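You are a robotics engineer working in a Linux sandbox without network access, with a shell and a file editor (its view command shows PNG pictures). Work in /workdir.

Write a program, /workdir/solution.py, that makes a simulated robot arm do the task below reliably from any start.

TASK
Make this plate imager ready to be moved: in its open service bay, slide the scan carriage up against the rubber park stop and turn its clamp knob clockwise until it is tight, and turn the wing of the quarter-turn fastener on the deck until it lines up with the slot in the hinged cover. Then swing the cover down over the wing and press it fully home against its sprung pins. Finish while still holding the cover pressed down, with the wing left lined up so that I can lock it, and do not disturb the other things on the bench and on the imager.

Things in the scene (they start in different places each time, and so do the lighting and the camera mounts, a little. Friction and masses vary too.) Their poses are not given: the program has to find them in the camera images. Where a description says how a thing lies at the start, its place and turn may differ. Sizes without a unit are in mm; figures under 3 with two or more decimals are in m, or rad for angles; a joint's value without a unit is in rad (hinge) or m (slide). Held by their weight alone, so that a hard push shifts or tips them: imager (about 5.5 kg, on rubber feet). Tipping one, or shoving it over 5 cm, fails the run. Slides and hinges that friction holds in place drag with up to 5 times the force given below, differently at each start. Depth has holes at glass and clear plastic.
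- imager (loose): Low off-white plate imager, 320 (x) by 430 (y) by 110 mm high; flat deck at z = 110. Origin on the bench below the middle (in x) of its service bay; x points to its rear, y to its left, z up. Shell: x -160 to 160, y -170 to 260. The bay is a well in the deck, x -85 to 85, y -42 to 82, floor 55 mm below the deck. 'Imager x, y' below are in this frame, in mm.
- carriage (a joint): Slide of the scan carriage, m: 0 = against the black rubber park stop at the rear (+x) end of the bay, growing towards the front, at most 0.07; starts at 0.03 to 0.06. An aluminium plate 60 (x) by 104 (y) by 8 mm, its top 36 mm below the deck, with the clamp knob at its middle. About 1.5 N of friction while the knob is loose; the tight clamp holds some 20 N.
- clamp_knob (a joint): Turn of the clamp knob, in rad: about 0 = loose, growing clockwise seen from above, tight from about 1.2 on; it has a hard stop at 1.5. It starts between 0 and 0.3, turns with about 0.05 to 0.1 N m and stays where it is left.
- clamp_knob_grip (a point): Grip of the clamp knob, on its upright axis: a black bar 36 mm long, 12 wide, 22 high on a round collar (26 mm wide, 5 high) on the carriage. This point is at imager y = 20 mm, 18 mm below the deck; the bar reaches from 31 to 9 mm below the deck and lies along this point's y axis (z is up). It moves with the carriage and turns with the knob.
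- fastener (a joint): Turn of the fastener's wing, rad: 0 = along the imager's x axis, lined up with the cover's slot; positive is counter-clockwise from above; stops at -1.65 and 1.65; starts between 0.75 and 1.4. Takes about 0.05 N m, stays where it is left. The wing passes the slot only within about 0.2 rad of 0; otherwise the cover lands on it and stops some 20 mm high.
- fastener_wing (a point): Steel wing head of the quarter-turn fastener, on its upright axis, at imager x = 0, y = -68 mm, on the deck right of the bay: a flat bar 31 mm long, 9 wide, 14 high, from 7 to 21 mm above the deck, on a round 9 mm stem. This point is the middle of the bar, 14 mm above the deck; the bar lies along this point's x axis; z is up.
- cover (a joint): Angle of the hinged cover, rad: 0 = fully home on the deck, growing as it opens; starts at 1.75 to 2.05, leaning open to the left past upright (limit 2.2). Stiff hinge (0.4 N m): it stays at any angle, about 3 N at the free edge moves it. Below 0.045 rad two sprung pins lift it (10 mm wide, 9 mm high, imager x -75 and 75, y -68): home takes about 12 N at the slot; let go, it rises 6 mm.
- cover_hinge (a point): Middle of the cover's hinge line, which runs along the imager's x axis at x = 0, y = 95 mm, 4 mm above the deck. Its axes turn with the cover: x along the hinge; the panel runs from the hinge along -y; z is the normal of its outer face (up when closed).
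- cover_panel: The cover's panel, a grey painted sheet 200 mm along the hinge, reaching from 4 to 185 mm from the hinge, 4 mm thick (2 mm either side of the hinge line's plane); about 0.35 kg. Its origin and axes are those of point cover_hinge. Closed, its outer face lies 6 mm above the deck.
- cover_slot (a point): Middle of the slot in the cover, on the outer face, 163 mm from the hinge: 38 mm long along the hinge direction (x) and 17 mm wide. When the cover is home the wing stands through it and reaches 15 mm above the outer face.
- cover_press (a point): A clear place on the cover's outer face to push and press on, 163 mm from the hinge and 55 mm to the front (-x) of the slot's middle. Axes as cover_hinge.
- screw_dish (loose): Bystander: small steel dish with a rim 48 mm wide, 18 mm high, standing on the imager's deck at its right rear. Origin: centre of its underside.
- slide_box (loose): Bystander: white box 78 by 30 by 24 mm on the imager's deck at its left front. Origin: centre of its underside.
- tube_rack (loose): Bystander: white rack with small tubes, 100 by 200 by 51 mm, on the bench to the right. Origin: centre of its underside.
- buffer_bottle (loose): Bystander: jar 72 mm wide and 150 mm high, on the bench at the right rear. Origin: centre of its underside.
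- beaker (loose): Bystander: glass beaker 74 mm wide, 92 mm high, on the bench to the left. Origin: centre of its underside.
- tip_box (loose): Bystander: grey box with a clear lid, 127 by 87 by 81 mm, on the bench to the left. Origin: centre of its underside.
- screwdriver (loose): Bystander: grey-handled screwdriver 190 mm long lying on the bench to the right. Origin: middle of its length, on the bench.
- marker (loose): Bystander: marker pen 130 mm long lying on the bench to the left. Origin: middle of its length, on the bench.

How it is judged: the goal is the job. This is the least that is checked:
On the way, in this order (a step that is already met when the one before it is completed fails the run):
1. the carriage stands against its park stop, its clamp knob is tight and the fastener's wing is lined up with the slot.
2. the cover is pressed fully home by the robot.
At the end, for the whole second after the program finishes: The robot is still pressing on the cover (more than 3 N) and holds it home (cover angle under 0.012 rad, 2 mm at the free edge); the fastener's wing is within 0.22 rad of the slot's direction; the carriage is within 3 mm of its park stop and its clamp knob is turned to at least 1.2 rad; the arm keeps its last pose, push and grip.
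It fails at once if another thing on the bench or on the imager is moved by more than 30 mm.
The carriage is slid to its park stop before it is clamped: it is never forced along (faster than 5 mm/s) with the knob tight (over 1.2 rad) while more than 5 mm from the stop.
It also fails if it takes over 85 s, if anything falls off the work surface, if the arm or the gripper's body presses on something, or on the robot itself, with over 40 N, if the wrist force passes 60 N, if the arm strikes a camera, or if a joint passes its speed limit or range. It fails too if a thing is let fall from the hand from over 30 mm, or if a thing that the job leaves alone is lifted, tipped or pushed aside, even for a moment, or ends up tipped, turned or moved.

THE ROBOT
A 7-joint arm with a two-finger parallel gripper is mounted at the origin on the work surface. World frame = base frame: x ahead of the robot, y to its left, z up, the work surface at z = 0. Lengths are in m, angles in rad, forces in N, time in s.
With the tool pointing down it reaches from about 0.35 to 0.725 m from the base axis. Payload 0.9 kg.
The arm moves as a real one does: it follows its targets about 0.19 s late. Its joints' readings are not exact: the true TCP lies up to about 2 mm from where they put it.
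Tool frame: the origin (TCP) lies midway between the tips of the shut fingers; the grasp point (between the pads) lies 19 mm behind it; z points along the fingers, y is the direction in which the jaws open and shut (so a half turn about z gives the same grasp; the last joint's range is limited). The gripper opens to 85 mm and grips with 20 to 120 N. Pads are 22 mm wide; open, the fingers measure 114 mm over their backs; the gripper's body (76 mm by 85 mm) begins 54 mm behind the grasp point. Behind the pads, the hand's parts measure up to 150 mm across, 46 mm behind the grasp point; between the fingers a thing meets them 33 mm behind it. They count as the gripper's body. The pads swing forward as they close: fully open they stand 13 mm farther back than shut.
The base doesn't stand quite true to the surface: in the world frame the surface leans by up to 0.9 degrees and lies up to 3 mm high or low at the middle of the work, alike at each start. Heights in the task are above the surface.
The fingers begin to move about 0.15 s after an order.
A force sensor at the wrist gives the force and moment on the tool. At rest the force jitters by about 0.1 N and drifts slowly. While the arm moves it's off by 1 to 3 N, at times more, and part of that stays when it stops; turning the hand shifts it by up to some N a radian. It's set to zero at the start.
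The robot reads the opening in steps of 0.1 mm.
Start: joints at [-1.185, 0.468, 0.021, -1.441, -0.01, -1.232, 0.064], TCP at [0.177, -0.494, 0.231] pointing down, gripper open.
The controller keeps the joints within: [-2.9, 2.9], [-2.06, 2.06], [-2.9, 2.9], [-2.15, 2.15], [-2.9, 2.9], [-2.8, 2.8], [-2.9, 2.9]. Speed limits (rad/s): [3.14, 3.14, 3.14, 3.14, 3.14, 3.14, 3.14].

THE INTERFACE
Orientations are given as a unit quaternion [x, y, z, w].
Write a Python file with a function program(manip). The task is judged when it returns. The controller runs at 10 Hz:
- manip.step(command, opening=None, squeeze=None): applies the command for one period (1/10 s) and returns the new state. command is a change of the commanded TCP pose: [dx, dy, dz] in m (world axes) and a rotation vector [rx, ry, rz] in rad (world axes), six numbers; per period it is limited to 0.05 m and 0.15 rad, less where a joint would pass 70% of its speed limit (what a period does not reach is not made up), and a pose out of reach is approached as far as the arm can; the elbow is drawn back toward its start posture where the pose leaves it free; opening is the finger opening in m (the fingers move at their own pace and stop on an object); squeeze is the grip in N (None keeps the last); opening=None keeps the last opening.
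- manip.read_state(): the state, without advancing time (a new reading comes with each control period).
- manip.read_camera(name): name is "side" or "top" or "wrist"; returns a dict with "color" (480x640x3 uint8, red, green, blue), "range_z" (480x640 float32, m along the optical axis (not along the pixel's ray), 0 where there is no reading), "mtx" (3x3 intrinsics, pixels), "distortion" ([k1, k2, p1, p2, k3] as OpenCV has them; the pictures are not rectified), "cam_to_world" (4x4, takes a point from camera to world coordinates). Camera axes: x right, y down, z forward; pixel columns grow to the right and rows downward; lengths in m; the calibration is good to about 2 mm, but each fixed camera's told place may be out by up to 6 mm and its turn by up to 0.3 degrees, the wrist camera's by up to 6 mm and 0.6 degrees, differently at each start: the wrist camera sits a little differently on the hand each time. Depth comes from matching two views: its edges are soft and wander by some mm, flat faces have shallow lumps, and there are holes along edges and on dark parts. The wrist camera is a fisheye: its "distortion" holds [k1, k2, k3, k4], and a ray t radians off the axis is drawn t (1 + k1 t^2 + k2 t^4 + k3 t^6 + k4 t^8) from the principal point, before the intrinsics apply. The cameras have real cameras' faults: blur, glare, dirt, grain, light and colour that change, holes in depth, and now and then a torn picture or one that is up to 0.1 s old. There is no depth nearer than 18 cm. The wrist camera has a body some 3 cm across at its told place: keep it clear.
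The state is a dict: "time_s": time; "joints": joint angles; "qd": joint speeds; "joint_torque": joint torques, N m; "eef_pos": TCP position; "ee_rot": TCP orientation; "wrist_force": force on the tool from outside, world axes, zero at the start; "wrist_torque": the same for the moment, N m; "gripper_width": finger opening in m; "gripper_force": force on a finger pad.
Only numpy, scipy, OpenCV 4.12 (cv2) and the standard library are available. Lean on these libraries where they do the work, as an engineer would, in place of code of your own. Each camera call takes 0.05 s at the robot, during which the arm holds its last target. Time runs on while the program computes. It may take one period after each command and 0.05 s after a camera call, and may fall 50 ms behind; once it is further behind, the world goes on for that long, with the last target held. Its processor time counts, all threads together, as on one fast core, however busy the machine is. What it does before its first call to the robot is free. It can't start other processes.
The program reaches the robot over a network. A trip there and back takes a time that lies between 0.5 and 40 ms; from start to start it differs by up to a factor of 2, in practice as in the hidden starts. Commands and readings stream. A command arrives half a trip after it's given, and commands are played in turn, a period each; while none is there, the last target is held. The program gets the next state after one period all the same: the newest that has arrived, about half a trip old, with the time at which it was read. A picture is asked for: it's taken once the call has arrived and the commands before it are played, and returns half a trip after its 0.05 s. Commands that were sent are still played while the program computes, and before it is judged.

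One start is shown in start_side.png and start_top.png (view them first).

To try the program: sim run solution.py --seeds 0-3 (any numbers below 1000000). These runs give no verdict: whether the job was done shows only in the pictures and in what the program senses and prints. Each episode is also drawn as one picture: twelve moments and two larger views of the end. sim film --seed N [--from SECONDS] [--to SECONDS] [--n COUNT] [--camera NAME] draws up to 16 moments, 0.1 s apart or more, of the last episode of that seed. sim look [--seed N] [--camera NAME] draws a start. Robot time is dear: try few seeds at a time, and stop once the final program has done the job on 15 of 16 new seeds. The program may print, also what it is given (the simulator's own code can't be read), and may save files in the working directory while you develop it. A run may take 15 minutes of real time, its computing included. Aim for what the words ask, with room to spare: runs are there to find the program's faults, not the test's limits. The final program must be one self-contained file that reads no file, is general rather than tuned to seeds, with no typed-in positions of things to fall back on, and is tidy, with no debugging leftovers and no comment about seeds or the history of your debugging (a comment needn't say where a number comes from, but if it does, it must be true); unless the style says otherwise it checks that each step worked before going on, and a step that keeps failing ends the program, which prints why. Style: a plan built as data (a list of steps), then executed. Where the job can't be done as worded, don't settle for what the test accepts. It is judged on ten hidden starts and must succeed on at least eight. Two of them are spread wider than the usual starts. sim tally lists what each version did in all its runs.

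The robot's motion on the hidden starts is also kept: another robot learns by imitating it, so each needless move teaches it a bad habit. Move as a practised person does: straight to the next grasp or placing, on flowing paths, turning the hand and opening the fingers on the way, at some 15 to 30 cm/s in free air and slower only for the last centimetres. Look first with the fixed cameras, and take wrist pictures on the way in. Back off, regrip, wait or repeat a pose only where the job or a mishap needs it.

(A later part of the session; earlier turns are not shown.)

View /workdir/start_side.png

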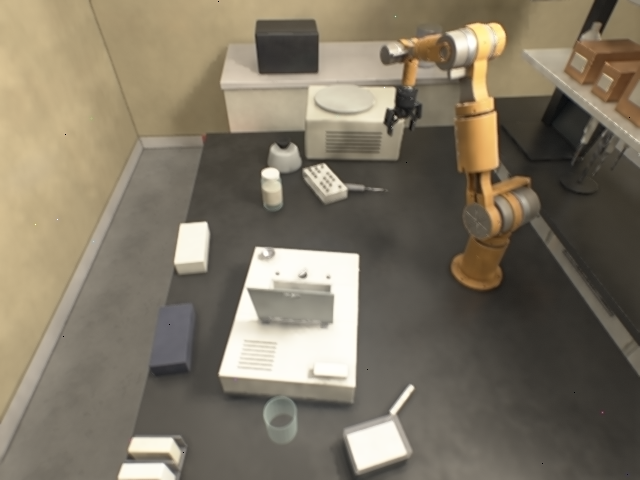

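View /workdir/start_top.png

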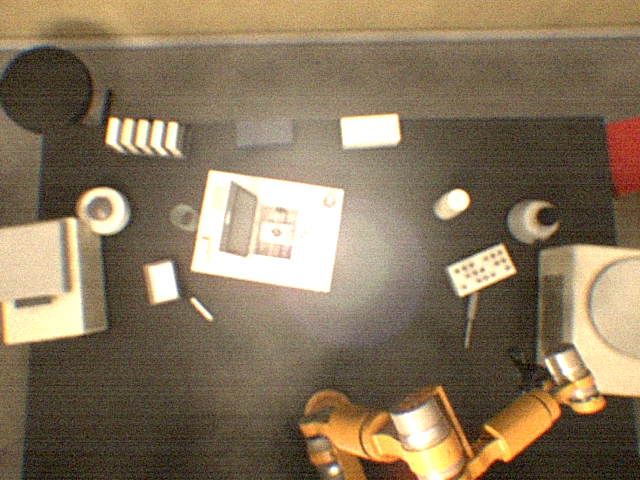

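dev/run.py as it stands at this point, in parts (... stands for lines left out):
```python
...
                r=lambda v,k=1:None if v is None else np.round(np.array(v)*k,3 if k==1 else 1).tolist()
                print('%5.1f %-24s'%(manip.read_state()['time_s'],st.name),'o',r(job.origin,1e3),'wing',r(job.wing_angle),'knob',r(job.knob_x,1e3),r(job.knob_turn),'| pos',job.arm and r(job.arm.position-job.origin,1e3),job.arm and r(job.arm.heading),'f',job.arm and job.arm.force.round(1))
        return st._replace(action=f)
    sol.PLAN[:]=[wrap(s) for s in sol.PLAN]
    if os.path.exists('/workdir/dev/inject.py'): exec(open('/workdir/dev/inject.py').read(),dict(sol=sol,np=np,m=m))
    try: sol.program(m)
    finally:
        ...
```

View /workdir/pics/film_10_0.png

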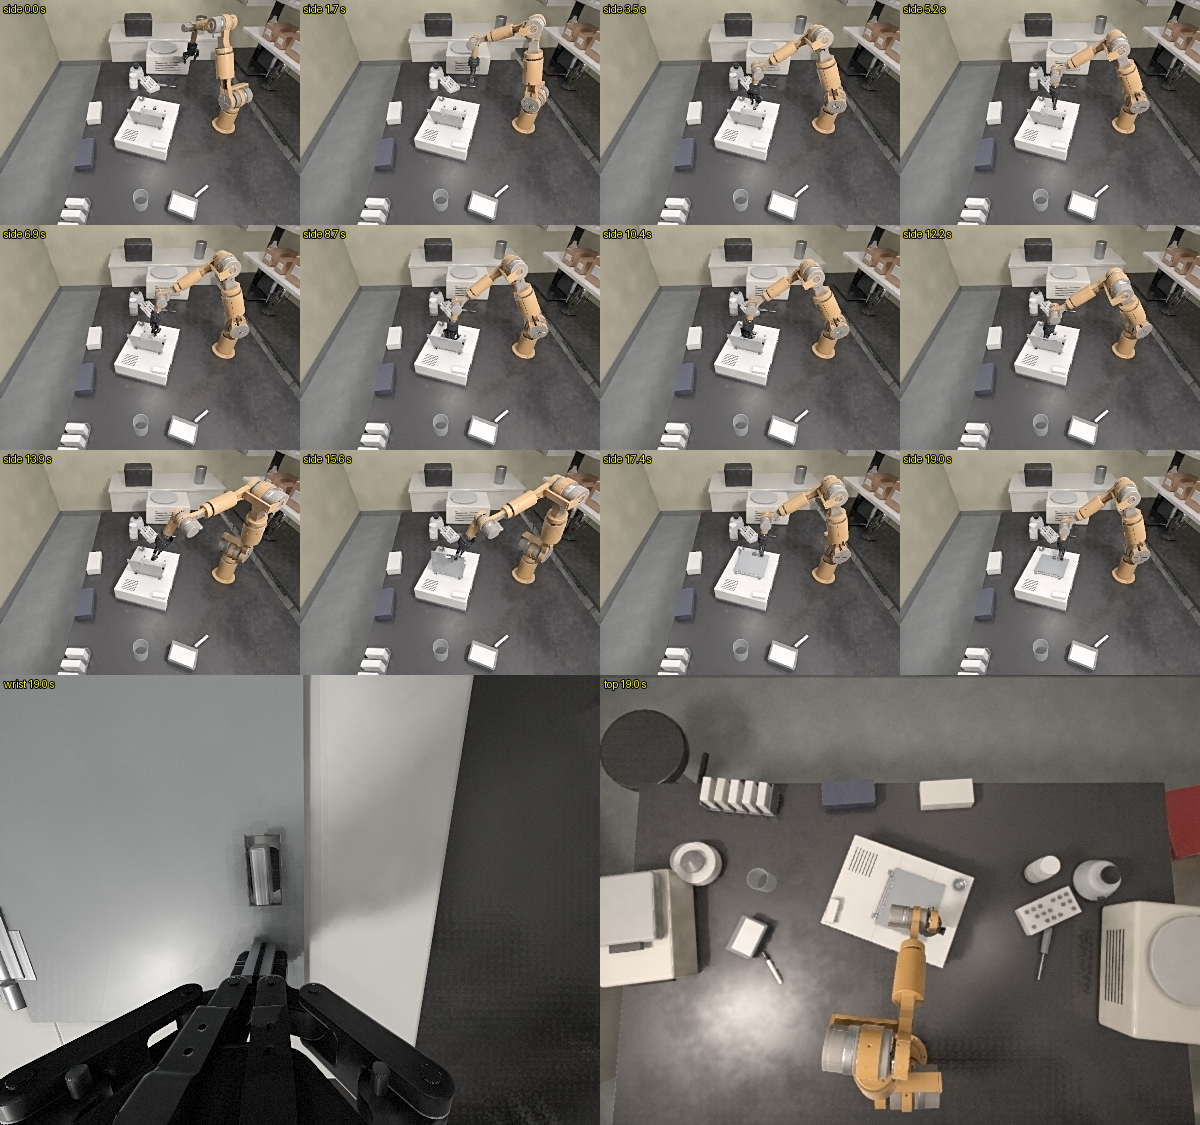

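```bash
cd /workdir; python3 - <<'E'
s=open('solution.py').read()
s=s.replace("from scipy.ndimage import uniform_filter1d\n","from scipy.signal import convolve\n")
a=s.index('KNOB_PARKED_X');b=s.index('class StepFailed')
s=s[:a]+'''KNOB_PARKED_X = 0.036            # about where to expect the park stop; it is then felt for
KNOB_HARD_STOP = 1.5
HINGE_Y, HINGE_Z = 0.095, 0.004
COVER_REACH, COVER_HALF_THICKNESS = 0.185, 0.002
PRESS_X, PRESS_RADIUS = -0.055, 0.163
PINS_ANGLE = 0.045

# The hand.
PAD_WIDTH, PAD_THICKNESS, PAD_LENGTH = 0.022, 0.007, 0.0375
PAD_SETBACK = 0.006              # of the pads' outline from the TCP, at OPENING
SENSOR_SETBACK = 0.17            # of the force sensor from the TCP
OPENING = 0.032
SQUEEZE = 45.0
WING_TIP_Z, KNOB_TIP_Z = 0.009, -0.022
KNOB_LEAN = 0.2                  # keeps the wrist camera off the open cover
LOOK_Z = 0.075                   # the wing is still beyond the wrist camera's nearest depth

# Motion.
PERIOD = 0.1
FAST, NEAR, SLOW = 0.28, 0.17, 0.07
TURN_RATE = 1.2
COMPLIANCE = np.array([8e-5, 8e-5, 3e-5])       # m per period and N; the arm is stiffest along z
MAX_FORCE = 45.0
ATTEMPTS = 3


'''+s[b:]
s=s.replace('''lays the outline of the two pads on the dark-to-bright edges of the picture."""''','''lays the outline of the two pads on the dark-to-bright edges of the picture. Zero if the
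    outline is unclear: the hand then centres itself on the wing by touch alone."""''')
s=s.replace('''    require(scores.max() > 0.3, "the pads' outline is not clear in the wrist picture")
    return best
''','''    return best if scores.max() > 0.5 else np.zeros(3)
''')
a=s.index('# ---------------------------------------------------------------- the arm')
s=s[:a]+'''# ---------------------------------------------------------------- the arm

class Arm:
    """Commands hand poses in the deck frame and reads the state in it."""

    def __init__(self, manip, frame):
        self.manip, self.frame = manip, frame
        self.axes = Rotation.from_matrix(frame[:3, :3])
        self.state = manip.read_state()
        self.rotation = Rotation.from_quat(self.state["ee_rot"])
        self.pose = np.r_[self.position, self.heading, 0.0]
        self.opening = OPENING
        self.tare()

    @property
    def position(self):
        return self.axes.inv().apply(self.state["eef_pos"] - self.frame[:3, 3])

    @property
    def heading(self):
        x, y, _ = (self.axes.inv() * Rotation.from_quat(self.state["ee_rot"])).apply([1, 0, 0])
        return np.arctan2(y, x)

    @property
    def force(self):
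        return self.axes.inv().apply(self.state["wrist_force"] - self.force_zero)

    @property
    def twist(self):
        """The moment on the hand about the upright axis through the TCP."""
        lever = self.rotation.apply([0, 0, -SENSOR_SETBACK])
        moment = np.cross(lever, self.state["wrist_force"] - self.force_zero)
        return (self.state["wrist_torque"] - self.torque_zero + moment)[2]

    def tare(self):
        self.force_zero = np.array(self.state["wrist_force"])
        self.torque_zero = np.array(self.state["wrist_torque"])

    def command(self, pose):
        """One period toward `pose`."""
        pose = np.array(pose, float)
        rotation = self.axes * Rotation.from_euler("ZYX", [pose[3], -pose[4], np.pi])
        change = np.r_[self.axes.apply(pose[:3] - self.pose[:3]),
                       (rotation * self.rotation.inv()).as_rotvec()]
        self.state = self.manip.step(change, opening=self.opening, squeeze=SQUEEZE)
        self.pose, self.rotation = pose, rotation

    def halt(self):
        """Takes back the part of the command that the hand has not reached."""
        self.command(np.r_[self.position, self.pose[3:]])

    def upright_over(self, z):
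        """The present pose at height `z`."""
        return np.r_[self.pose[:2], z, self.pose[3:]]

    def path(self, legs):
        """Poses, one a period, through `legs` of (pose, speed): from rest to rest, corners rounded."""
        poses = np.array([self.pose] + [pose for pose, _ in legs], float)
        moves = np.diff(poses, axis=0)
        durations = np.maximum(np.linalg.norm(moves[:, :3], axis=1) / [speed for _, speed in legs],
                               np.linalg.norm(moves[:, 3:], axis=1) / TURN_RATE)
        times = np.r_[0, np.cumsum(durations + 1e-6)]
        ticks = np.linspace(0, times[-1], int(np.ceil(times[-1] / PERIOD)) + 1)
        samples = np.array([np.interp(ticks, times, column) for column in poses.T]).T
        steps = convolve(np.diff(samples, axis=0), [[0.2], [0.3], [0.3], [0.2]])
        return self.pose + np.cumsum(steps, axis=0)

    def follow(self, poses, force_limit=15.0):
        for pose in poses:
            self.command(pose)
            require(np.linalg.norm(self.force) < force_limit, "the hand met something on its way")

    def give_way(self, wanted=(0, 0, 0)):
        """A change of pose that eases the force on the hand toward `wanted`."""
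        require(np.linalg.norm(self.force) < MAX_FORCE, "too much force on the hand")
        excess = self.force - wanted
        return np.r_[COMPLIANCE * (excess - np.clip(excess, -1.5, 1.5)), 0, 0]

    def turn_to(self, heading, wanted=(0, 0, 0)):
        """Turns the gripped bar about its own axis, or until it resists; gives the twists felt."""
        twists = []
        for pose in self.path([(np.r_[self.pose[:3], heading, self.pose[4]], SLOW)]):
            self.command(np.r_[self.pose[:3], pose[3:]] + self.give_way(wanted))
            twists.append(self.twist)
            if abs(self.twist) > 1.0:
                break
        return twists

    def holds(self, bar):
        """Whether the (slightly squashed) pads lie flat on the sides of `bar`."""
        return -0.004 < self.state["gripper_width"] - bar.width < 0.001

    def grip(self, bar):
        """Shuts the fingers on `bar`, the hand giving way to it."""
        self.opening = 0.0
        for _ in range(15):
            self.command(self.pose + self.give_way())
            if self.holds(bar) and self.state["gripper_force"] > SQUEEZE / 3:
                return
        raise StepFailed(f"the fingers did not shut on the {bar.name}")

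    def release(self):
        self.opening = OPENING
        for _ in range(8):
            if self.state["gripper_width"] > OPENING / 2:
                return
            self.command(self.pose)
        raise StepFailed("the fingers did not open")


# ---------------------------------------------------------------- the job

class Job:
    """The steps, and what they have learnt about the scene."""

    def __init__(self, manip):
        self.manip = manip
        self.arm = None
        self.camera_to_tool = None      # as told
        self.mount_error = None
        self.origin = np.zeros(3)       # the imager's origin as last measured, in the deck frame
        self.looks = 0
        self.wing_angle = None
        self.knob_x = None
        self.knob_turn = None
        self.carriage_drag = None
        self.cover_angle = None
        self.route = None               # what is left of the path from the bay to the shut cover

    def pose(self, x, y, z, heading, lean=0.0):
        return np.r_[self.origin + [x, y, z], heading, lean]

    def wing_pose(self, z, heading):
        return self.pose(*WING_AXIS[:2], z, heading)

    def knob_pose(self, z):
        return self.pose(self.knob_x, KNOB_Y, z, np.pi / 2 - self.knob_turn, KNOB_LEAN)

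    def pushing_pose(self, x, y, z):
        """A pose for work on the cover: upright, but leaning as needed near the ends of the reach."""
        radius = np.hypot(*apply(self.arm.frame, self.origin + [x, y, z])[:2])
        return self.pose(x, y, z, 0.0, np.interp(radius, [0.3, 0.39, 0.62, 0.78], [-0.3, 0, 0, 0.6]))

    def cover_contact(self, angle):
        """The TCP's (y, z) with the shut fingers on the cover's outer face, or on its top edge
        while it leans open."""
        sin, cos = np.sin(angle), np.cos(angle)
        y = HINGE_Y - PRESS_RADIUS * cos + (COVER_HALF_THICKNESS + PAD_THICKNESS) * sin
        overhang = (COVER_REACH - PRESS_RADIUS) * max(0, -cos)
        return y + overhang, HINGE_Z + PRESS_RADIUS * sin + COVER_HALF_THICKNESS * cos

    def route_over_cover(self):
        """One path: up out of the bay, over the cover's top edge, and down with it to the pins."""
        edge_y = HINGE_Y - COVER_REACH * np.cos(self.cover_angle)
        edge_z = HINGE_Z + COVER_REACH * np.sin(self.cover_angle)
        y, z = self.cover_contact(self.cover_angle)
        legs = [(self.arm.upright_over(self.origin[2] + WING.top + 0.015), NEAR),
                (self.pushing_pose(0.02, KNOB_Y, LOOK_Z + 0.01), FAST),
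                (self.pushing_pose(-0.03, edge_y - 0.06, edge_z + 0.01), FAST),
                (self.pushing_pose(PRESS_X, edge_y - 0.02, edge_z + 0.028), FAST),
                (self.pushing_pose(PRESS_X, y + 0.025, edge_z + 0.028), NEAR),
                (self.pushing_pose(PRESS_X, y + 0.025, z), NEAR)]
        for angle in np.linspace(self.cover_angle, PINS_ANGLE + 0.01, 40):
            speed = np.interp(angle, [0.1, 0.6, self.cover_angle - 0.3, self.cover_angle],
                              [0.04, 0.2, 0.2, SLOW])
            legs.append((self.pushing_pose(PRESS_X, *self.cover_contact(angle)), speed))
        return self.arm.path(legs)

    def advance(self, count, force_limit=15.0):
        poses, self.route = self.route[:count], self.route[count:]
        self.arm.follow(poses, force_limit)

    def read_bay(self, picture):
        """Measures the wing and the knob in a wrist picture; gives the imager's origin as seen."""
        correction = transform(Rotation.identity(), self.mount_error @ self.camera_to_tool[:3, :3])
        camera = np.linalg.inv(self.arm.frame) @ picture["cam_to_world"] @ correction
        near = np.r_[self.origin[:2], find_deck_level(picture, camera)] + WING_AXIS
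        wing, wing_angle = find_bar(picture, camera, WING, near, (0.022, 0.022), 0.7)
        origin = wing - WING_AXIS
        knob, knob_angle = find_bar(picture, camera, KNOB, origin + [0, KNOB_Y, 0], (0.05, 0.004), 0.8)
        self.wing_angle = wing_angle
        self.knob_x, self.knob_turn = knob[0] - origin[0], np.pi / 2 - knob_angle
        return origin

    def wing_lined_up(self):
        return abs(self.wing_angle) < 0.15

    def carriage_clamped(self):
        return self.knob_x > KNOB_PARKED_X - 0.003 and self.knob_turn > 1.3

    def find_imager(self):
        frame = find_deck(self.manip.read_camera("top"))
        try:
            self.cover_angle = find_cover_angle(self.manip.read_camera("side"), frame)
        except StepFailed:
            self.cover_angle = find_cover_angle(self.manip.read_camera("top"), frame)
        camera_to_world = self.manip.read_camera("wrist")["cam_to_world"]
        self.arm = Arm(self.manip, frame)
        self.camera_to_tool = np.linalg.inv(tool_to_world(self.arm.state)) @ camera_to_world

    def look_at_bay(self):
        """Comes in over the wing. A repeated look is from another side, so that glare moves."""
        arm = self.arm
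        above = self.wing_pose(LOOK_Z, (1.07, 0.8, 1.3)[self.looks % 3])
        self.looks += 1
        arm.release()
        if arm.pose[2] < above[2] - 0.01:
            legs = [(arm.upright_over(above[2] - 0.02), NEAR), (above, NEAR)]
        elif np.linalg.norm((above - arm.pose)[:2]) > 0.1:
            legs = [(above + [0, 0, 0.02, 0, 0], FAST), (above, SLOW)]
        else:
            legs = [(above, NEAR)]
        arm.follow(arm.path(legs))
        picture = self.manip.read_camera("wrist")
        self.mount_error = find_mount_error(picture, self.camera_to_tool, arm.state["gripper_width"])
        self.origin = self.read_bay(picture)

    def line_up_wing(self):
        arm = self.arm
        arm.tare()
        arm.follow(arm.path([(self.wing_pose(WING.top + 0.008, self.wing_angle), NEAR),
                             (self.wing_pose(WING_TIP_Z, self.wing_angle), SLOW)]))
        arm.grip(WING)
        arm.turn_to(0.0)
        for _ in range(2):
            arm.command(arm.pose + arm.give_way())
        require(arm.holds(WING) and abs(arm.heading) < 0.08, "the wing did not turn with the hand")
        self.origin[:2] = arm.position[:2] - WING_AXIS[:2]
        arm.release()

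    def grip_knob(self):
        arm = self.arm
        clear = max(arm.pose[2], self.origin[2] + WING.top + 0.02)
        arm.follow(arm.path([(arm.upright_over(clear), NEAR),
                             (self.knob_pose(0.02), FAST),
                             (self.knob_pose(KNOB.top + 0.005), NEAR),
                             (self.knob_pose(KNOB_TIP_Z), SLOW)]))
        arm.tare()
        arm.grip(KNOB)

    def park_carriage(self):
        """Slides the carriage, loose, until the push rises clearly over its friction."""
        arm = self.arm
        if self.knob_turn > 0.6:
            arm.turn_to(np.pi / 2 - 0.3)
        parked_x = self.origin[0] + KNOB_PARKED_X
        drags = [0.0]
        for period in range(50):
            drag, gap = -arm.force[0], parked_x - arm.position[0]
            if gap > 0.004:
                drags.append(drag)
            elif drag > np.median(drags) + 4.0:
                self.carriage_drag = np.median(drags)
                require(arm.holds(KNOB), "the knob slipped from the fingers")
                return
            require(drag < 20 and gap > -0.006, "the carriage did not slide up to its stop")
            change = arm.give_way()
            change[0] = np.clip(0.5 * (parked_x + 0.002 - arm.pose[0]), 0.0007,
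                                min(0.003 * (period + 1), SLOW * PERIOD))
            arm.command(arm.pose + change)
        raise StepFailed("the carriage did not meet its stop")

    def tighten_knob(self):
        """Turns the knob, the carriage kept against its stop, until the hard stop is felt."""
        arm = self.arm
        against_stop = (-self.carriage_drag - 2.0, 0, 0)
        friction = np.median(arm.turn_to(np.pi / 2 - KNOB_HARD_STOP + 0.02, against_stop)[-5:])
        for _ in range(10):
            if arm.twist > min(friction + 0.2, 0.9):
                break
            arm.command(arm.pose + arm.give_way(against_stop) - [0, 0, 0, 0.015, 0])
        require(arm.holds(KNOB) and np.pi / 2 - arm.heading > 1.3, "the knob did not turn tight")
        arm.release()

    def check_bay(self):
        """Looks back at the bay on the way up. If no picture can be read, the checks already made
        by touch stand."""
        self.route = self.route_over_cover()
        self.advance(np.argmax(self.route[:, 2] > self.origin[2] + LOOK_Z + 0.01))
        seen = False
        for _ in range(ATTEMPTS):
            self.advance(1)
            try:
                self.read_bay(self.manip.read_camera("wrist"))
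            except StepFailed:
                continue
            if self.wing_lined_up() and self.carriage_clamped():
                return
            seen = True
        require(not seen, f"the wing is at {self.wing_angle:.2f} rad, the knob at "
                f"{self.knob_turn:.2f} rad, the carriage {KNOB_PARKED_X - self.knob_x:.3f} m off its stop")

    def reach_behind_cover(self):
        self.arm.opening = 0.0
        self.advance(np.argmax(self.route[:, 1]) + 1)

    def swing_cover(self):
        self.advance(len(self.route), force_limit=28.0)

    def press_cover_home(self):
        """Presses through the sprung pins until the force rises with no more travel, and then
        holds the cover with a margin over the force that brought it there."""
        arm = self.arm
        heights, pushes = [], []
        for _ in range(80):
            heights.append(arm.position[2])
            pushes.append(arm.force[2])
            landing = np.argmax(np.array(heights) < heights[-1] + 0.0006)
            if pushes[-1] > max(pushes[landing] + 6.0, 15.0):
                break
            require(pushes[-1] < MAX_FORCE and heights[-1] > self.origin[2] - 0.006,
                    "the cover did not come to rest on the deck")
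            advance = np.interp(pushes[-1] - min(pushes), [0, 9], [0.001, 0.0003])
            arm.command(arm.pose - [0, 0, advance, 0, 0])
        else:
            raise StepFailed("the cover did not come to rest on the deck")
        hold = pushes[-1] + 2.0
        for _ in range(6):
            arm.command(arm.pose + [0, 0, COMPLIANCE[2] * (arm.force[2] - hold), 0, 0])
        gap = arm.position[2] - self.origin[2] - self.cover_contact(0.0)[1]
        require(gap < 0.008 and arm.force[2] > pushes[landing], "the cover is not held home")


# A step is skipped when `done` says so. After a failure the plan goes on from the step whose
# action is `retry_from`; without one, the failure ends the program.
Step = namedtuple("Step", "name action retry_from done", defaults=(None, None))

PLAN = [
    Step("find the imager", Job.find_imager, Job.find_imager),
    Step("look at the bay", Job.look_at_bay, Job.look_at_bay),
    Step("line up the wing", Job.line_up_wing, Job.look_at_bay, Job.wing_lined_up),
    Step("grip the knob", Job.grip_knob, Job.look_at_bay, Job.carriage_clamped),
    Step("park the carriage", Job.park_carriage, Job.look_at_bay, Job.carriage_clamped),
    Step("tighten the knob", Job.tighten_knob, Job.look_at_bay, Job.carriage_clamped),
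    Step("check the bay", Job.check_bay, Job.look_at_bay),
    Step("reach behind the cover", Job.reach_behind_cover),
    Step("swing the cover down", Job.swing_cover),
    Step("press the cover home", Job.press_cover_home),
]


def program(manip):
    job = Job(manip)
    actions = [step.action for step in PLAN]
    failures = Counter()
    index = 0
    while index < len(PLAN):
        step = PLAN[index]
        try:
            if not (step.done and step.done(job)):
                step.action(job)
            index += 1
        except StepFailed as failure:
            if job.arm:
                job.arm.halt()
            failures[step.name] += 1
            if step.retry_from is None or failures[step.name] == ATTEMPTS:
                print(f"Stopped: could not {step.name}: {failure}.")
                return
            print(f"Trying again: could not {step.name}: {failure}.")
            index = actions.index(step.retry_from)
    print("The carriage is parked and clamped, the wing is lined up and the cover is held home.")
'''
s=s.replace("import namedtuple","import Counter, namedtuple")
open('solution.py','w').write(s)
s=open('dev/run.py').read()
s=s.replace("    sol.PLAN[:]=[wrap(s) for s in sol.PLAN]\n","    W={s.action:wrap(s) for s in sol.PLAN}\n    sol.PLAN[:]=[w._replace(retry_from=w.retry_from and W[w.retry_from].action) for w in W.values()]\n")
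open('dev/run.py','w').write(s)
E
sim run dev/run.py --seeds 1-2; python3 dev/show.py 46_-14 wing knob park swing press
```

```text
seed 1: ran (22.86 s, 0.07 s of it while the program computed)
  peaks (forces smoothed over 0.04 s; joint_speed as a share of its limit): {'wrist_N': 32.36, 'joint_speed': 0.36}
  printed:
      0.3 find the imager          o [0.0, 0.0, 0.0] wing None knob None None | pos [-297.1, -643.9, 119.1] -0.976 f [0. 0. 0.]
      3.4 look at the bay          o [7.8, -6.7, -1.1] wing 1.297 knob -15.0 0.083 | pos [-9.9, -62.5, 83.6] 1.067 f [-0.7  2.  -0.3]
      6.6 line up the wing         o [8.6, -7.4, -1.1] wing 1.297 knob -15.0 0.083 | pos [-0.9, -65.9, 9.1] 0.001 f [ 1.3 -0.5  0.5]
      9.2 grip the knob            o [8.6, -7.4, -1.1] wing 1.297 knob -15.0 0.083 | pos [-15.4, 19.7, -21.2] 1.488 f [ 0.6 -0.1  7.2]
     11.3 park the carriage        o [8.6, -7.4, -1.1] wing 1.297 knob -15.0 0.083 | pos [38.0, 19.7, -21.2] 1.488 f [-10.7  -0.8   5.4]
     13.7 tighten the knob         o [8.6, -7.4, -1.1] wing 1.297 knob -15.0 0.083 | pos [41.3, 19.6, -19.8] 0.006 f [0.7 0.2 0.2]
     14.5 check the bay            o [8.6, -7.4, -1.1] wing 0.006 knob 37.6 1.499 | pos [36.6, 20.2, 42.8] -0.0 f [ 0.7  0.  -1. ]
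     15.6 reach behind the cover   o [8.6, -7.4, -1.1] wing 0.006 knob 37.6 1.499 | pos [-52.2, 146.8, 213.4] -0.003 f [0.4 0.3 0.9]
     18.5 swing the cover down     o [8.6, -7.4, -1.1] wing 0.006 knob 37.6 1.499 | pos [-54.4, -64.4, 20.9] -0.0 f [1.2 5.3 4.1]
     21.5 press the cover home     o [8.6, -7.4, -1.1] wing 0.006 knob 37.6 1.499 | pos [-54.5, -67.6, 6.0] 0.001 f [-7.6  3.5 28.9]
    The carriage is parked and clamped, the wing is lined up and the cover is held home.
    tag 62_6 yaw -0.25 cover 1.7682942152023315 mount [0.00158333 0.004875   0.        ]
seed 2: ran (20.62 s, 0.07 s of it while the program computed)
  peaks (forces smoothed over 0.04 s; joint_speed as a share of its limit): {'wrist_N': 38.82, 'joint_speed': 0.37}
  printed:
      0.3 find the imager          o [0.0, 0.0, 0.0] wing None knob None None | pos [-44.8, -451.2, 120.6] -0.639 f [0. 0. 0.]
      2.5 look at the bay          o [-4.2, -0.7, 0.1] wing 0.853 knob -9.0 0.206 | pos [5.3, -67.6, 82.7] 1.064 f [-0.4  0.4  0.5]
      5.4 line up the wing         o [-5.0, -0.4, 0.1] wing 0.853 knob -9.0 0.206 | pos [-0.0, -68.0, 9.9] 0.0 f [ 0.  -0.2  0.1]
      7.9 grip the knob            o [-5.0, -0.4, 0.1] wing 0.853 knob -9.0 0.206 | pos [-9.3, 19.9, -21.1] 1.365 f [-0.  -0.3  8.4]
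      9.6 park the carriage        o [-5.0, -0.4, 0.1] wing 0.853 knob -9.0 0.206 | pos [38.4, 20.0, -20.9] 1.365 f [-8.   1.6 -0.9]
     11.8 tighten the knob         o [-5.0, -0.4, 0.1] wing 0.853 knob -9.0 0.206 | pos [40.8, 19.5, -20.1] 0.018 f [-0.2 -0.2  0.6]
     12.6 check the bay            o [-5.0, -0.4, 0.1] wing 0.026 knob 38.1 1.536 | pos [32.4, 20.6, 39.5] 0.011 f [ 1.9 -1.1 -0.1]
     13.7 reach behind the cover   o [-5.0, -0.4, 0.1] wing 0.026 knob 38.1 1.536 | pos [-53.6, 146.2, 210.7] -0.003 f [0.8 0.4 0.8]
     16.6 swing the cover down     o [-5.0, -0.4, 0.1] wing 0.026 knob 38.1 1.536 | pos [-53.4, -66.0, 21.2] 0.002 f [1.4 4.7 3.9]
     19.3 press the cover home     o [-5.0, -0.4, 0.1] wing 0.026 knob 38.1 1.536 | pos [-53.7, -67.6, 7.6] -0.001 f [-7.   2.4 36.7]
    The carriage is parked and clamped, the wing is lined up and the cover is held home.
    tag 46_-14 yaw -0.59 cover 1.773431420326233 mount [0.00329167 0.00066667 0.        ]
seed 1 drawn, picture: /workdir/pics/film_12_1.png
seed 2 drawn, picture: /workdir/pics/film_12_2.png
2 run
line up the wing
 2.60 [   3.9  -67.4   71.7] 1.055 [   5.2  -68.3   77.1] 1.070 [   0.2   -0.4   -0.2] -0.01 [  -0.1    0.1] w32.0 g0
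 2.70 [   3.2  -67.5   63.9] 1.018 [   4.9  -67.7   75.2] 1.066 [   0.1   -0.7    0.5]  0.00 [   0.1    0.0] w32.0 g0
 2.80 [   2.1  -67.7   51.4] 0.960 [   4.5  -67.7   71.1] 1.047 [  -0.3   -0.4   -0.5] -0.01 [   0.1   -0.0] w32.0 g0
 2.90 [   1.0  -67.8   37.8] 0.902 [   3.8  -67.7   63.3] 1.011 [  -1.0    0.1   -0.4] -0.00 [  -0.0    0.0] w32.0 g0
 3.00 [   0.3  -68.0   26.9] 0.866 [   2.7  -67.8   52.4] 0.964 [   0.6   -0.4    0.5] -0.02 [   0.0   -0.2] w32.0 g0
 3.10 [   0.0  -68.0   18.7] 0.853 [   1.6  -68.0   40.5] 0.918 [   0.1    0.2   -0.8]  0.00 [  -0.1    0.0] w32.0 g0
 3.20 [   0.0  -68.0   13.5] 0.853 [   0.7  -68.1   30.0] 0.885 [  -0.1   -0.8   -0.1] -0.01 [   0.1    0.1] w32.0 g0
 3.30 [   0.0  -68.0   10.3] 0.853 [   0.2  -68.1   21.7] 0.866 [   0.7   -0.6   -0.2] -0.01 [  -0.1    0.0] w32.0 g0
 3.40 [   0.0  -68.0    9.0] 0.853 [   0.1  -68.0   15.9] 0.858 [   0.4   -0.1   -0.4]  0.00 [  -0.0    0.0] w32.0 g0
 3.50 [   0.0  -68.0    9.0] 0.853 [   0.0  -68.1   12.4] 0.854 [   0.3   -0.5    0.0] -0.00 [  -0.1    0.0] w32.0 g0
 3.60 [   0.0  -68.0    9.0] 0.853 [   0.0  -68.1   10.6] 0.852 [   0.4   -0.3    0.3]  0.00 [   0.0   -0.2] w30.6 g0
 3.70 [   0.0  -68.0    9.0] 0.853 [  -0.3  -68.2    9.7] 0.852 [   0.3   -0.5    0.1]  0.01 [  -0.1   -0.1] w16.2 g0
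 3.80 [   0.0  -68.0    9.0] 0.853 [  -0.7  -68.1    9.5] 0.853 [  -0.0    1.2    7.1]  0.06 [   2.3   -1.7] w7.6 g47
 3.90 [   0.0  -68.0    9.2] 0.831 [  -0.8  -68.1    9.5] 0.853 [   0.5    0.4    6.3]  0.08 [   0.5   -1.4] w7.6 g46
 4.00 [   0.0  -68.0    9.3] 0.778 [  -0.7  -68.1    9.6] 0.847 [   0.3    0.8    6.1]  0.09 [   0.6   -1.0] w7.6 g46
 4.10 [   0.0  -68.0    9.5] 0.693 [  -0.7  -68.1    9.6] 0.821 [   0.6    0.2    5.5]  0.11 [   0.8   -0.4] w7.6 g46
 4.20 [   0.0  -68.0    9.6] 0.586 [  -0.7  -68.0    9.5] 0.769 [  -1.2    0.3    6.0]  0.10 [   1.5    0.7] w7.6 g46
 4.30 [   0.0  -68.0    9.7] 0.480 [  -0.7  -68.0    9.5] 0.691 [  -0.5    0.9    5.5]  0.10 [   2.2    1.3] w7.6 g46
 4.40 [   0.0  -68.0    9.8] 0.373 [  -0.8  -68.0    9.6] 0.597 [  -1.0    0.7    4.4]  0.11 [   2.0    0.8] w7.6 g46
 4.50 [   0.0  -68.0    9.9] 0.266 [  -0.8  -67.9    9.6] 0.496 [  -1.9    1.1    4.6]  0.10 [   1.8    0.1] w7.6 g46
 4.60 [  -0.0  -68.0   10.0] 0.160 [  -0.8  -67.9    9.6] 0.391 [   0.1    0.8    3.2]  0.09 [   1.7   -0.3] w7.6 g46
 4.70 [  -0.0  -68.0   10.1] 0.075 [  -0.8  -67.8    9.6] 0.286 [   0.5    0.4    2.9]  0.11 [   1.9   -0.9] w7.6 g46
 4.80 [  -0.0  -68.0   10.1] 0.021 [  -0.8  -67.8    9.6] 0.187 [   0.4    1.6    1.4]  0.09 [   1.9   -1.4] w7.6 g46
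 4.90 [  -0.0  -68.0   10.1] 0.000 [  -0.8  -67.7    9.6] 0.107 [   0.4    0.8    1.0]  0.11 [   2.1   -1.6] w7.6 g46
 5.00 [  -0.0  -68.0   10.1] 0.000 [  -0.8  -67.7    9.6] 0.053 [   0.2    1.1   -0.1]  0.08 [   1.9   -1.8] w7.6 g46
 5.10 [  -0.0  -68.0   10.1] 0.000 [  -0.8  -67.7    9.6] 0.023 [   1.5    1.0   -1.6]  0.10 [   1.3   -2.6] w7.6 g46
 5.20 [   0.8  -68.3   10.1] 0.000 [   0.0  -68.0    9.6] 0.010 [   0.9    1.1   -3.1]  0.08 [   1.1   -2.8] w7.6 g45
 5.30 [   0.8  -68.3   10.1] 0.000 [  -0.1  -68.0    9.6] 0.004 [   2.3    1.1   -7.7]  0.04 [  -0.4   -4.4] w9.1 g4
 5.40 [   0.8  -68.3   10.1] 0.000 [  -0.0  -68.0    9.9] 0.000 [   0.0   -0.2    0.1] -0.01 [   0.2    0.1] w23.5 g0
grip the knob
 5.50 [   0.8  -68.3   13.4] 0.000 [   0.2  -68.4   10.0] -0.002 [  -0.1   -0.9   -0.0]  0.01 [  -0.1    0.0] w32.0 g0
 5.60 [   0.8  -68.1   21.1] 0.002 [  -0.0  -68.8   10.1] -0.002 [   0.0   -0.2   -0.5] -0.01 [   0.1    0.1] w32.0 g0
 5.70 [   0.6  -66.4   30.0] 0.029 [  -0.1  -68.5   13.4] 0.000 [   0.8   -0.2   -0.3] -0.01 [   0.0    0.1] w32.0 g0
 5.80 [   0.2  -62.5   36.7] 0.090 [   0.3  -67.9   20.5] 0.010 [   0.6   -0.4   -0.4] -0.01 [   0.1    0.1] w32.0 g0
 5.90 [  -0.5  -56.4   38.2] 0.183 [   0.7  -65.9   28.5] 0.041 [   0.7   -0.8    0.1] -0.01 [  -0.2    0.1] w32.0 g0
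 6.00 [  -1.3  -49.0   36.4] 0.298 [   2.0  -61.7   35.3] 0.100 [   0.9   -0.7   -0.0] -0.00 [  -0.2   -0.1] w32.0 g0
 6.10 [  -2.2  -41.7   34.7] 0.412 [   1.6  -56.0   38.1] 0.185 [   0.1   -0.4   -0.3] -0.01 [  -0.0    0.0] w32.0 g0
 6.20 [  -3.0  -34.3   32.9] 0.526 [   0.6  -49.3   37.9] 0.287 [   0.7    0.4   -0.6]  0.01 [   0.2    0.3] w32.0 g0
 6.30 [  -3.8  -26.9   31.2] 0.640 [  -0.3  -42.2   36.6] 0.396 [   1.4   -0.1   -0.5]  0.01 [   0.2    0.3] w32.0 g0
 6.40 [  -4.6  -19.5   29.4] 0.754 [  -1.2  -34.9   35.1] 0.508 [  -0.1   -1.0   -0.4]  0.01 [  -0.0    0.4] w32.0 g0
 6.50 [  -5.4  -12.1   27.6] 0.868 [  -1.9  -27.9   33.4] 0.623 [   0.5   -0.8   -0.1]  0.01 [   0.1    0.7] w32.0 g0
 6.60 [  -6.3   -4.8   25.9] 0.982 [  -2.5  -21.1   31.8] 0.739 [   0.3   -1.7   -0.6]  0.01 [   0.0    0.7] w32.0 g0
 6.70 [  -7.1    2.6   24.1] 1.096 [  -3.4  -13.6   30.0] 0.853 [   0.4    0.5   -1.1]  0.00 [  -0.1    0.8] w32.0 g0
 6.80 [  -7.9    9.8   22.0] 1.207 [  -4.2   -6.3   28.2] 0.967 [   1.0    1.1   -0.4]  0.01 [  -0.3    0.9] w32.0 g0
 6.90 [  -8.5   15.4   16.6] 1.293 [  -4.9    1.0   26.9] 1.079 [  -0.2   -0.7    0.1] -0.02 [  -0.4    0.9] w32.0 g0
 7.00 [  -8.9   18.7    8.3] 1.345 [  -5.0    7.8   25.7] 1.183 [   0.8   -0.1    0.3]  0.02 [  -0.5    0.9] w32.0 g0
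 7.10 [  -9.0   20.0   -1.7] 1.365 [  -5.1   13.2   21.0] 1.265 [  -0.2   -0.0    0.6]  0.00 [  -0.6    0.9] w32.0 g0
 7.20 [  -9.0   20.0  -11.3] 1.365 [  -5.4   16.7   13.4] 1.320 [   0.1   -0.4    0.0] -0.01 [  -0.7    0.8] w32.0 g0
 7.30 [  -9.0   20.0  -17.3] 1.365 [  -5.6   18.6    4.4] 1.348 [   0.5   -0.3    0.5]  0.01 [  -0.9    0.9] w32.0 g0
 7.40 [  -9.0   20.0  -20.7] 1.365 [  -6.4   20.0   -5.0] 1.360 [  -0.2   -0.1   -0.4] -0.01 [  -0.8    0.7] w32.0 g0
 7.50 [  -9.0   20.0  -22.0] 1.365 [  -7.6   19.7  -12.8] 1.363 [   0.0   -0.3   -0.5] -0.02 [  -0.8    1.0] w32.0 g0
 7.60 [  -9.0   20.0  -22.0] 1.365 [  -8.3   19.6  -17.5] 1.364 [   0.1   -0.0    0.6]  0.03 [  -0.9    1.0] w32.0 g0
 7.70 [  -9.0   20.0  -22.0] 1.365 [  -8.6   19.8  -19.8] 1.365 [   0.0    0.2   -0.2]  0.01 [  -1.0    0.9] w30.6 g0
 7.80 [  -9.0   20.0  -22.0] 1.365 [  -9.2   19.9  -21.0] 1.365 [  -0.2   -0.1    0.2]  0.00 [  -0.9    0.8] w16.2 g0
 7.90 [  -9.0   20.0  -22.0] 1.365 [  -9.3   19.9  -21.1] 1.365 [  -0.0   -0.3    8.4] -0.04 [   0.9   -1.9] w10.7 g48
park the carriage
 8.00 [  -6.0   20.0  -21.8] 1.365 [  -9.3   19.9  -21.0] 1.365 [  -0.1   -0.1    8.2] -0.01 [   1.5   -0.1] w10.7 g48
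 8.10 [  -0.0   20.0  -21.6] 1.365 [  -8.6   19.9  -21.1] 1.365 [  -2.5   -0.4   10.9]  0.00 [   3.8    3.2] w10.7 g48
 8.20 [   7.0   20.0  -21.3] 1.365 [  -6.0   19.9  -21.1] 1.365 [  -2.8   -0.3    9.3] -0.03 [   3.6    3.5] w10.7 g48
 8.30 [  14.0   20.0  -21.1] 1.365 [  -1.2   19.9  -21.0] 1.365 [  -3.3    0.1    8.0] -0.04 [   3.5    3.6] w10.7 g48
 8.40 [  21.0   20.0  -20.9] 1.365 [   4.9   19.9  -21.0] 1.365 [  -2.5   -0.0    6.9] -0.01 [   2.8    3.9] w10.7 g48
 8.50 [  28.0   20.0  -20.7] 1.365 [  11.3   20.0  -21.0] 1.364 [  -2.1   -1.6    6.0]  0.03 [   1.5    4.7] w10.7 g48
 8.60 [  33.0   20.0  -20.6] 1.365 [  17.8   20.0  -21.0] 1.363 [  -2.2   -2.4    5.3]  0.05 [  -1.1    6.2] w10.7 g48
 8.70 [  35.5   19.9  -20.5] 1.365 [  24.0   20.1  -21.0] 1.363 [  -2.3   -2.5    5.0]  0.06 [  -1.5    6.1] w10.7 g47
 8.80 [  36.7   19.8  -20.4] 1.365 [  29.0   20.1  -20.9] 1.363 [  -2.0   -1.5    3.8]  0.06 [  -0.0    5.4] w10.7 g47
 8.90 [  37.4   19.8  -20.3] 1.365 [  32.5   20.0  -20.9] 1.363 [  -2.2    0.3    1.5]  0.02 [   1.3    4.5] w10.7 g47
 9.00 [  38.1   19.8  -20.3] 1.365 [  34.6   20.0  -20.9] 1.364 [  -2.7    1.1   -0.4] -0.04 [   2.8    3.7] w10.7 g47
 9.10 [  38.8   19.8  -20.3] 1.365 [  35.9   20.0  -20.8] 1.366 [  -2.6    1.9   -2.3] -0.03 [   3.7    3.3] w10.7 g46
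 9.20 [  39.5   19.9  -20.3] 1.365 [  36.8   20.0  -20.8] 1.366 [  -2.7    2.1   -4.2] -0.00 [   3.9    3.5] w10.7 g46
 9.30 [  40.2   19.9  -20.4] 1.365 [  37.6   20.0  -20.8] 1.366 [  -2.4    2.2   -5.6]  0.01 [   3.8    3.6] w10.7 g46
 9.40 [  40.9   20.0  -20.5] 1.365 [  38.3   20.0  -20.8] 1.365 [  -4.1    2.5   -5.3]  0.02 [   5.5    5.2] w10.7 g46
 9.50 [  41.6   20.1  -20.6] 1.365 [  38.4   20.0  -20.8] 1.365 [  -5.9    2.4   -3.7] -0.00 [   7.6    8.0] w10.7 g46
 9.60 [  42.3   20.1  -20.7] 1.365 [  38.4   20.0  -20.9] 1.365 [  -8.0    1.6   -0.9]  0.01 [   9.8   10.8] w10.7 g47
tighten the knob
 9.70 [  42.2   20.1  -20.7] 1.342 [  38.5   20.0  -20.9] 1.364 [ -10.0    1.3    1.9]  0.03 [  11.8   13.7] w10.7 g47
 9.80 [  41.8   20.1  -20.7] 1.284 [  38.5   20.0  -20.9] 1.358 [  -8.7    1.4    1.2]  0.10 [  10.7   11.8] w10.7 g47
 9.90 [  41.6   20.1  -20.7] 1.191 [  38.5   20.0  -20.8] 1.330 [ -11.2    0.5   -1.7]  0.11 [  11.2   17.0] w10.7 g47
10.00 [  41.1   20.1  -20.7] 1.075 [  38.7   20.1  -21.1] 1.273 [ -16.5   -0.8   16.9]  0.13 [  18.2   21.3] w10.7 g49
10.10 [  40.3   20.1  -20.2] 0.959 [  38.7   20.0  -21.1] 1.188 [ -15.9   -0.9   16.2]  0.18 [  18.2   21.6] w10.7 g49
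10.20 [  39.4   20.1  -19.8] 0.844 [  38.7   20.0  -21.1] 1.087 [ -14.4   -1.4   13.5]  0.17 [  15.6   18.8] w10.7 g49
10.30 [  38.7   20.1  -19.4] 0.728 [  38.6   20.0  -21.0] 0.977 [ -10.7   -0.3    8.2]  0.16 [  12.1   15.3] w10.7 g48
10.40 [  38.3   20.1  -19.2] 0.612 [  38.5   20.0  -20.8] 0.863 [  -5.5    0.3   -8.5]  0.10 [   5.0    9.8] w10.7 g46
10.50 [  38.3   20.1  -19.4] 0.496 [  38.4   20.0  -20.6] 0.748 [   0.7    1.0  -19.3]  0.06 [  -0.7    4.1] w10.7 g44
10.60 [  38.6   20.1  -20.0] 0.380 [  38.4   20.0  -20.6] 0.633 [   2.0    1.0  -20.6]  0.06 [  -1.0    2.9] w10.7 g44
10.70 [  39.0   20.1  -20.5] 0.265 [  38.3   20.0  -20.7] 0.517 [   3.2    3.5  -13.8]  0.03 [   0.4   -2.1] w10.7 g45
10.80 [  39.4   20.3  -20.9] 0.172 [  38.3   20.0  -20.8] 0.402 [   2.3    1.4  -10.6]  0.10 [   1.5   -1.5] w10.7 g45
10.90 [  39.8   20.3  -21.2] 0.114 [  38.3   20.0  -20.9] 0.295 [  -0.7    1.2   -5.1]  0.14 [   4.2    2.6] w10.7 g46
11.00 [  40.0   20.3  -21.3] 0.091 [  38.5   20.0  -20.9] 0.208 [  -5.5    0.6   -0.3]  0.16 [   7.8    8.4] w10.7 g47
11.10 [  40.0   20.3  -21.3] 0.076 [  38.5   20.1  -21.0] 0.148 [  -7.0   -0.6    1.7]  0.14 [   6.3   10.5] w10.7 g47
11.20 [  39.9   20.3  -21.3] 0.061 [  38.5   20.1  -21.0] 0.108 [  -7.0   -0.4    2.6]  0.14 [   6.4   11.4] w10.7 g47
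11.30 [  39.8   20.3  -21.3] 0.046 [  38.5   20.1  -21.0] 0.084 [  -7.2   -0.7    2.5]  0.15 [   6.1   11.7] w10.7 g47
11.40 [  39.7   20.3  -21.2] 0.031 [  38.5   20.1  -21.0] 0.065 [  -6.2   -0.8    1.4]  0.24 [   5.9   10.8] w10.7 g47
11.50 [  39.6   20.3  -21.2] 0.016 [  38.5   20.1  -21.0] 0.051 [  -5.9   -0.8   -0.2]  0.54 [   6.8   10.0] w10.7 g47
11.60 [  39.6   20.3  -21.2] 0.016 [  38.5   20.0  -20.9] 0.037 [  -6.3    0.6   -1.6]  0.77 [   8.8    9.5] w10.7 g48
11.70 [  39.6   20.3  -21.2] 0.016 [  38.4   19.9  -21.0] 0.025 [  -8.7    1.9   -4.8]  0.37 [  12.4   11.3] w12.1 g12
11.80 [  39.6   20.3  -21.2] 0.016 [  40.8   19.5  -20.1] 0.018 [  -0.2   -0.2    0.6]  0.03 [   0.7    1.6] w26.5 g0
swing the cover down
13.78 [ -55.0  164.7  175.5] 0.000 [ -53.6  156.7  203.1] -0.002 [   0.9    0.2    0.8]  0.01 [   0.4   -0.4] w0.0 g0
13.88 [ -55.0  161.3  166.9] 0.000 [ -53.5  162.2  191.6] -0.001 [  -0.1    0.6    0.4]  0.01 [   0.4   -0.1] w0.0 g0
13.98 [ -55.0  155.8  163.4] 0.000 [ -54.5  162.5  179.4] -0.000 [   0.4    0.5   -0.1]  0.01 [   0.0   -0.0] w0.0 g0
14.08 [ -55.0  148.8  163.4] 0.000 [ -55.8  161.1  170.7] 0.001 [   0.6    0.5    0.1]  0.01 [   0.3    0.0] w0.0 g0
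14.18 [ -55.0  141.2  163.8] 0.000 [ -55.8  156.4  164.6] 0.002 [   0.6    0.3    0.1]  0.02 [   0.3   -0.1] w0.0 g0
14.28 [ -55.0  132.2  164.7] 0.000 [ -55.5  149.6  162.9] 0.001 [   0.1    0.2   -0.2]  0.01 [   0.0   -0.1] w0.0 g0
14.38 [ -55.0  121.2  165.7] 0.000 [ -55.2  143.7  163.9] 0.003 [  -0.4    6.2   -0.1] -0.01 [   9.6   -4.2] w-0.0 g3
14.48 [ -55.0  107.2  166.2] 0.000 [ -55.2  135.8  165.2] 0.005 [  -0.6    6.0    3.2]  0.01 [   9.7   -4.6] w-0.0 g3
14.58 [ -55.0   90.5  165.5] 0.000 [ -55.2  126.3  166.3] 0.008 [  -0.8    7.2    4.9]  0.01 [   8.8   -5.5] w-0.0 g3
14.68 [ -55.0   72.0  163.0] 0.000 [ -55.1  113.3  167.1] 0.009 [  -1.1    6.5    7.9] -0.00 [   9.6   -3.1] w-0.0 g3
14.78 [ -55.0   53.1  158.3] 0.000 [ -54.8   96.9  166.3] 0.009 [  -2.1    5.5    7.8] -0.03 [   9.6   -2.5] w-0.0 g3
14.88 [ -55.0   34.7  151.4] 0.000 [ -54.6   78.7  163.9] 0.009 [  -2.2    5.0    7.4] -0.02 [   8.8   -0.7] w-0.0 g3
14.98 [ -55.0   17.2  142.4] 0.000 [ -54.4   59.5  159.4] 0.008 [  -3.5    2.9    7.8] -0.04 [   7.9    0.9] w-0.0 g3
15.08 [ -55.0    0.8  131.5] 0.000 [ -54.3   40.7  152.7] 0.008 [  -3.0    3.0    7.3] -0.03 [   7.5    1.1] w-0.0 g3
15.18 [ -55.0  -14.2  118.8] 0.000 [ -54.1   23.1  143.9] 0.008 [  -2.9    3.9    6.0] -0.02 [   6.6    0.5] w-0.0 g3
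15.28 [ -55.0  -27.3  104.9] 0.000 [ -54.0    6.7  133.2] 0.008 [  -2.1    3.6    5.4] -0.01 [   6.8   -0.9] w-0.0 g3
15.38 [ -55.0  -38.3   90.8] 0.000 [ -53.8   -7.2  122.0] 0.008 [  -0.9    6.4    2.3]  0.02 [  10.7   -5.5] w-0.0 g3
15.48 [ -55.0  -46.7   77.5] 0.000 [ -53.7  -19.7  109.4] 0.008 [  -0.3    6.3    2.0]  0.01 [  11.7   -6.8] w-0.0 g3
15.58 [ -55.0  -52.8   65.7] 0.000 [ -53.7  -30.5   95.8] 0.008 [   0.0    7.3    1.2]  0.01 [  11.9   -7.6] w-0.0 g2
15.68 [ -55.0  -57.1   55.7] 0.000 [ -53.6  -39.6   82.9] 0.008 [   0.6    7.2    2.5]  0.02 [  10.9   -7.1] w-0.0 g2
15.78 [ -55.0  -60.2   47.2] 0.000 [ -53.5  -46.8   71.3] 0.008 [  -0.1    6.7    3.2]  0.02 [  10.1   -6.7] w-0.0 g2
15.88 [ -55.0  -62.4   40.0] 0.000 [ -53.4  -52.7   61.1] 0.006 [   0.4    6.4    3.2]  0.01 [   9.3   -6.2] w-0.0 g2
15.98 [ -55.0  -63.9   34.1] 0.000 [ -53.4  -57.4   52.5] 0.004 [   0.9    5.3    3.1]  0.02 [   8.8   -5.6] w-0.0 g2
16.08 [ -55.0  -65.0   29.2] 0.000 [ -53.3  -60.3   45.1] 0.003 [  -0.0    5.4    3.4]  0.02 [   8.5   -5.5] w-0.0 g2
16.18 [ -55.0  -65.8   24.8] 0.000 [ -53.3  -62.0   38.9] 0.003 [   0.3    5.5    3.3]  0.02 [   8.7   -5.7] w-0.0 g2
16.28 [ -55.0  -66.4   20.8] 0.000 [ -53.3  -63.4   33.6] 0.004 [   0.8    5.4    3.4]  0.03 [   8.5   -5.5] w-0.0 g2
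16.38 [ -55.0  -66.9   17.7] 0.000 [ -53.3  -64.4   29.0] 0.004 [   0.3    4.6    4.0]  0.01 [   8.1   -5.2] w-0.0 g2
16.48 [ -55.0  -67.2   15.7] 0.000 [ -53.3  -65.1   25.0] 0.003 [   1.0    4.8    4.1]  0.03 [   7.9   -5.7] w-0.0 g2
16.58 [ -55.0  -67.3   15.0] 0.000 [ -53.4  -66.0   21.2] 0.002 [   1.4    4.7    3.9]  0.02 [   6.1   -6.6] w-0.0 g2
press the cover home
16.68 [ -55.0  -67.3   14.0] 0.000 [ -53.6  -66.7   18.4] 0.001 [   2.0    4.0    3.3]  0.03 [   4.8   -7.3] w-0.0 g2
16.78 [ -55.0  -67.3   13.0] 0.000 [ -53.8  -67.2   16.6] 0.001 [   2.8    3.3    3.7]  0.03 [   3.9   -8.2] w-0.0 g2
16.88 [ -55.0  -67.3   12.0] 0.000 [ -53.9  -67.3   15.2] 0.000 [   3.4    3.3    5.4]  0.04 [   2.6   -8.9] w-0.0 g3
16.98 [ -55.0  -67.3   11.1] 0.000 [ -53.9  -67.4   14.3] 0.000 [   2.8    3.4    7.0]  0.04 [   3.0   -7.5] w-0.0 g4
17.08 [ -55.0  -67.3   10.4] 0.000 [ -53.9  -67.4   13.4] 0.000 [   2.3    3.6    8.4]  0.03 [   2.7   -6.7] w-0.0 g4
17.18 [ -55.0  -67.3    9.8] 0.000 [ -53.9  -67.4   12.7] 0.000 [   2.0    2.5    9.1]  0.02 [   2.4   -6.1] w-0.0 g5
17.28 [ -55.0  -67.3    9.3] 0.000 [ -53.8  -67.5   12.0] 0.000 [   2.1    2.6   10.1]  0.03 [   2.2   -5.6] w-0.0 g5
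17.38 [ -55.0  -67.3    8.8] 0.000 [ -53.8  -67.5   11.5] -0.000 [   1.6    2.5   10.7]  0.02 [   1.9   -5.1] w-0.0 g5
17.48 [ -55.0  -67.3    8.4] 0.000 [ -53.8  -67.5   11.0] -0.000 [   1.9    2.3   11.0]  0.03 [   1.4   -4.4] w-0.0 g6
17.58 [ -55.0  -67.3    8.0] 0.000 [ -53.8  -67.5   10.5] -0.000 [   2.0    1.8   12.0]  0.03 [   1.2   -4.2] w-0.0 g6
17.68 [ -55.0  -67.3    7.6] 0.000 [ -53.8  -67.5   10.1] -0.001 [   1.7    1.5   12.1]  0.04 [   0.9   -3.7] w-0.0 g6
17.78 [ -55.0  -67.3    7.3] 0.000 [ -53.8  -67.5    9.7] -0.001 [   1.5    1.2   13.0]  0.03 [   0.5   -3.2] w-0.0 g6
17.88 [ -55.0  -67.3    7.0] 0.000 [ -53.8  -67.5    9.4] -0.001 [   1.4    1.4   13.3]  0.04 [   1.1   -3.2] w-0.0 g7
17.98 [ -55.0  -67.3    6.7] 0.000 [ -53.8  -67.5    9.2] -0.001 [   1.2    1.5   13.9]  0.03 [   1.1   -2.9] w-0.0 g7
18.08 [ -55.0  -67.3    6.4] 0.000 [ -53.8  -67.5    8.9] -0.001 [   1.4    1.7   14.4]  0.03 [   1.3   -2.8] w-0.0 g7
18.18 [ -55.0  -67.3    6.1] 0.000 [ -53.8  -67.5    8.6] -0.001 [   1.2    1.6   14.8]  0.03 [   1.4   -2.5] w-0.0 g7
18.28 [ -55.0  -67.3    5.8] 0.000 [ -53.8  -67.6    8.3] -0.001 [   0.9    1.8   15.4]  0.03 [   1.4   -2.3] w-0.0 g7
18.38 [ -55.0  -67.3    5.5] 0.000 [ -53.8  -67.6    8.1] -0.001 [   1.1    1.6   15.9]  0.03 [   1.6   -2.2] w-0.0 g8
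18.48 [ -55.0  -67.3    5.2] 0.000 [ -53.8  -67.6    7.8] -0.001 [   0.3    1.8   17.6]  0.02 [   2.2   -1.5] w-0.0 g9
18.58 [ -55.0  -67.3    4.9] 0.000 [ -53.8  -67.6    7.8] -0.001 [  -0.8    1.8   20.5]  0.02 [   3.4   -0.3] w-0.0 g10
18.68 [ -55.0  -67.3    4.6] 0.000 [ -53.8  -67.6    7.7] -0.001 [  -1.5    1.9   23.9]  0.03 [   4.8    1.3] w-0.0 g12
18.78 [ -55.0  -67.3    4.6] 0.000 [ -53.8  -67.6    7.7] -0.001 [  -2.6    2.1   27.4]  0.03 [   5.9    2.8] w-0.0 g13
18.88 [ -55.0  -67.3    4.6] 0.000 [ -53.8  -67.6    7.7] -0.001 [  -3.4    2.2   29.8]  0.02 [   6.9    3.9] w-0.0 g15
18.98 [ -55.0  -67.3    4.7] 0.000 [ -53.8  -67.6    7.6] -0.001 [  -4.5    2.2   31.8]  0.03 [   7.6    4.8] w-0.0 g16
19.08 [ -55.0  -67.3    4.9] 0.000 [ -53.8  -67.6    7.6] -0.001 [  -4.9    2.2   33.9]  0.01 [   8.6    6.0] w-0.0 g17
19.18 [ -55.0  -67.3    5.1] 0.000 [ -53.7  -67.6    7.6] -0.001 [  -5.9    2.4   35.3]  0.02 [   9.5    7.3] w-0.0 g17
19.28 [ -55.0  -67.3    5.1] 0.000 [ -53.7  -67.6    7.6] -0.001 [  -7.0    2.4   36.7]  0.02 [  10.5    8.7] w-0.0 g18
```

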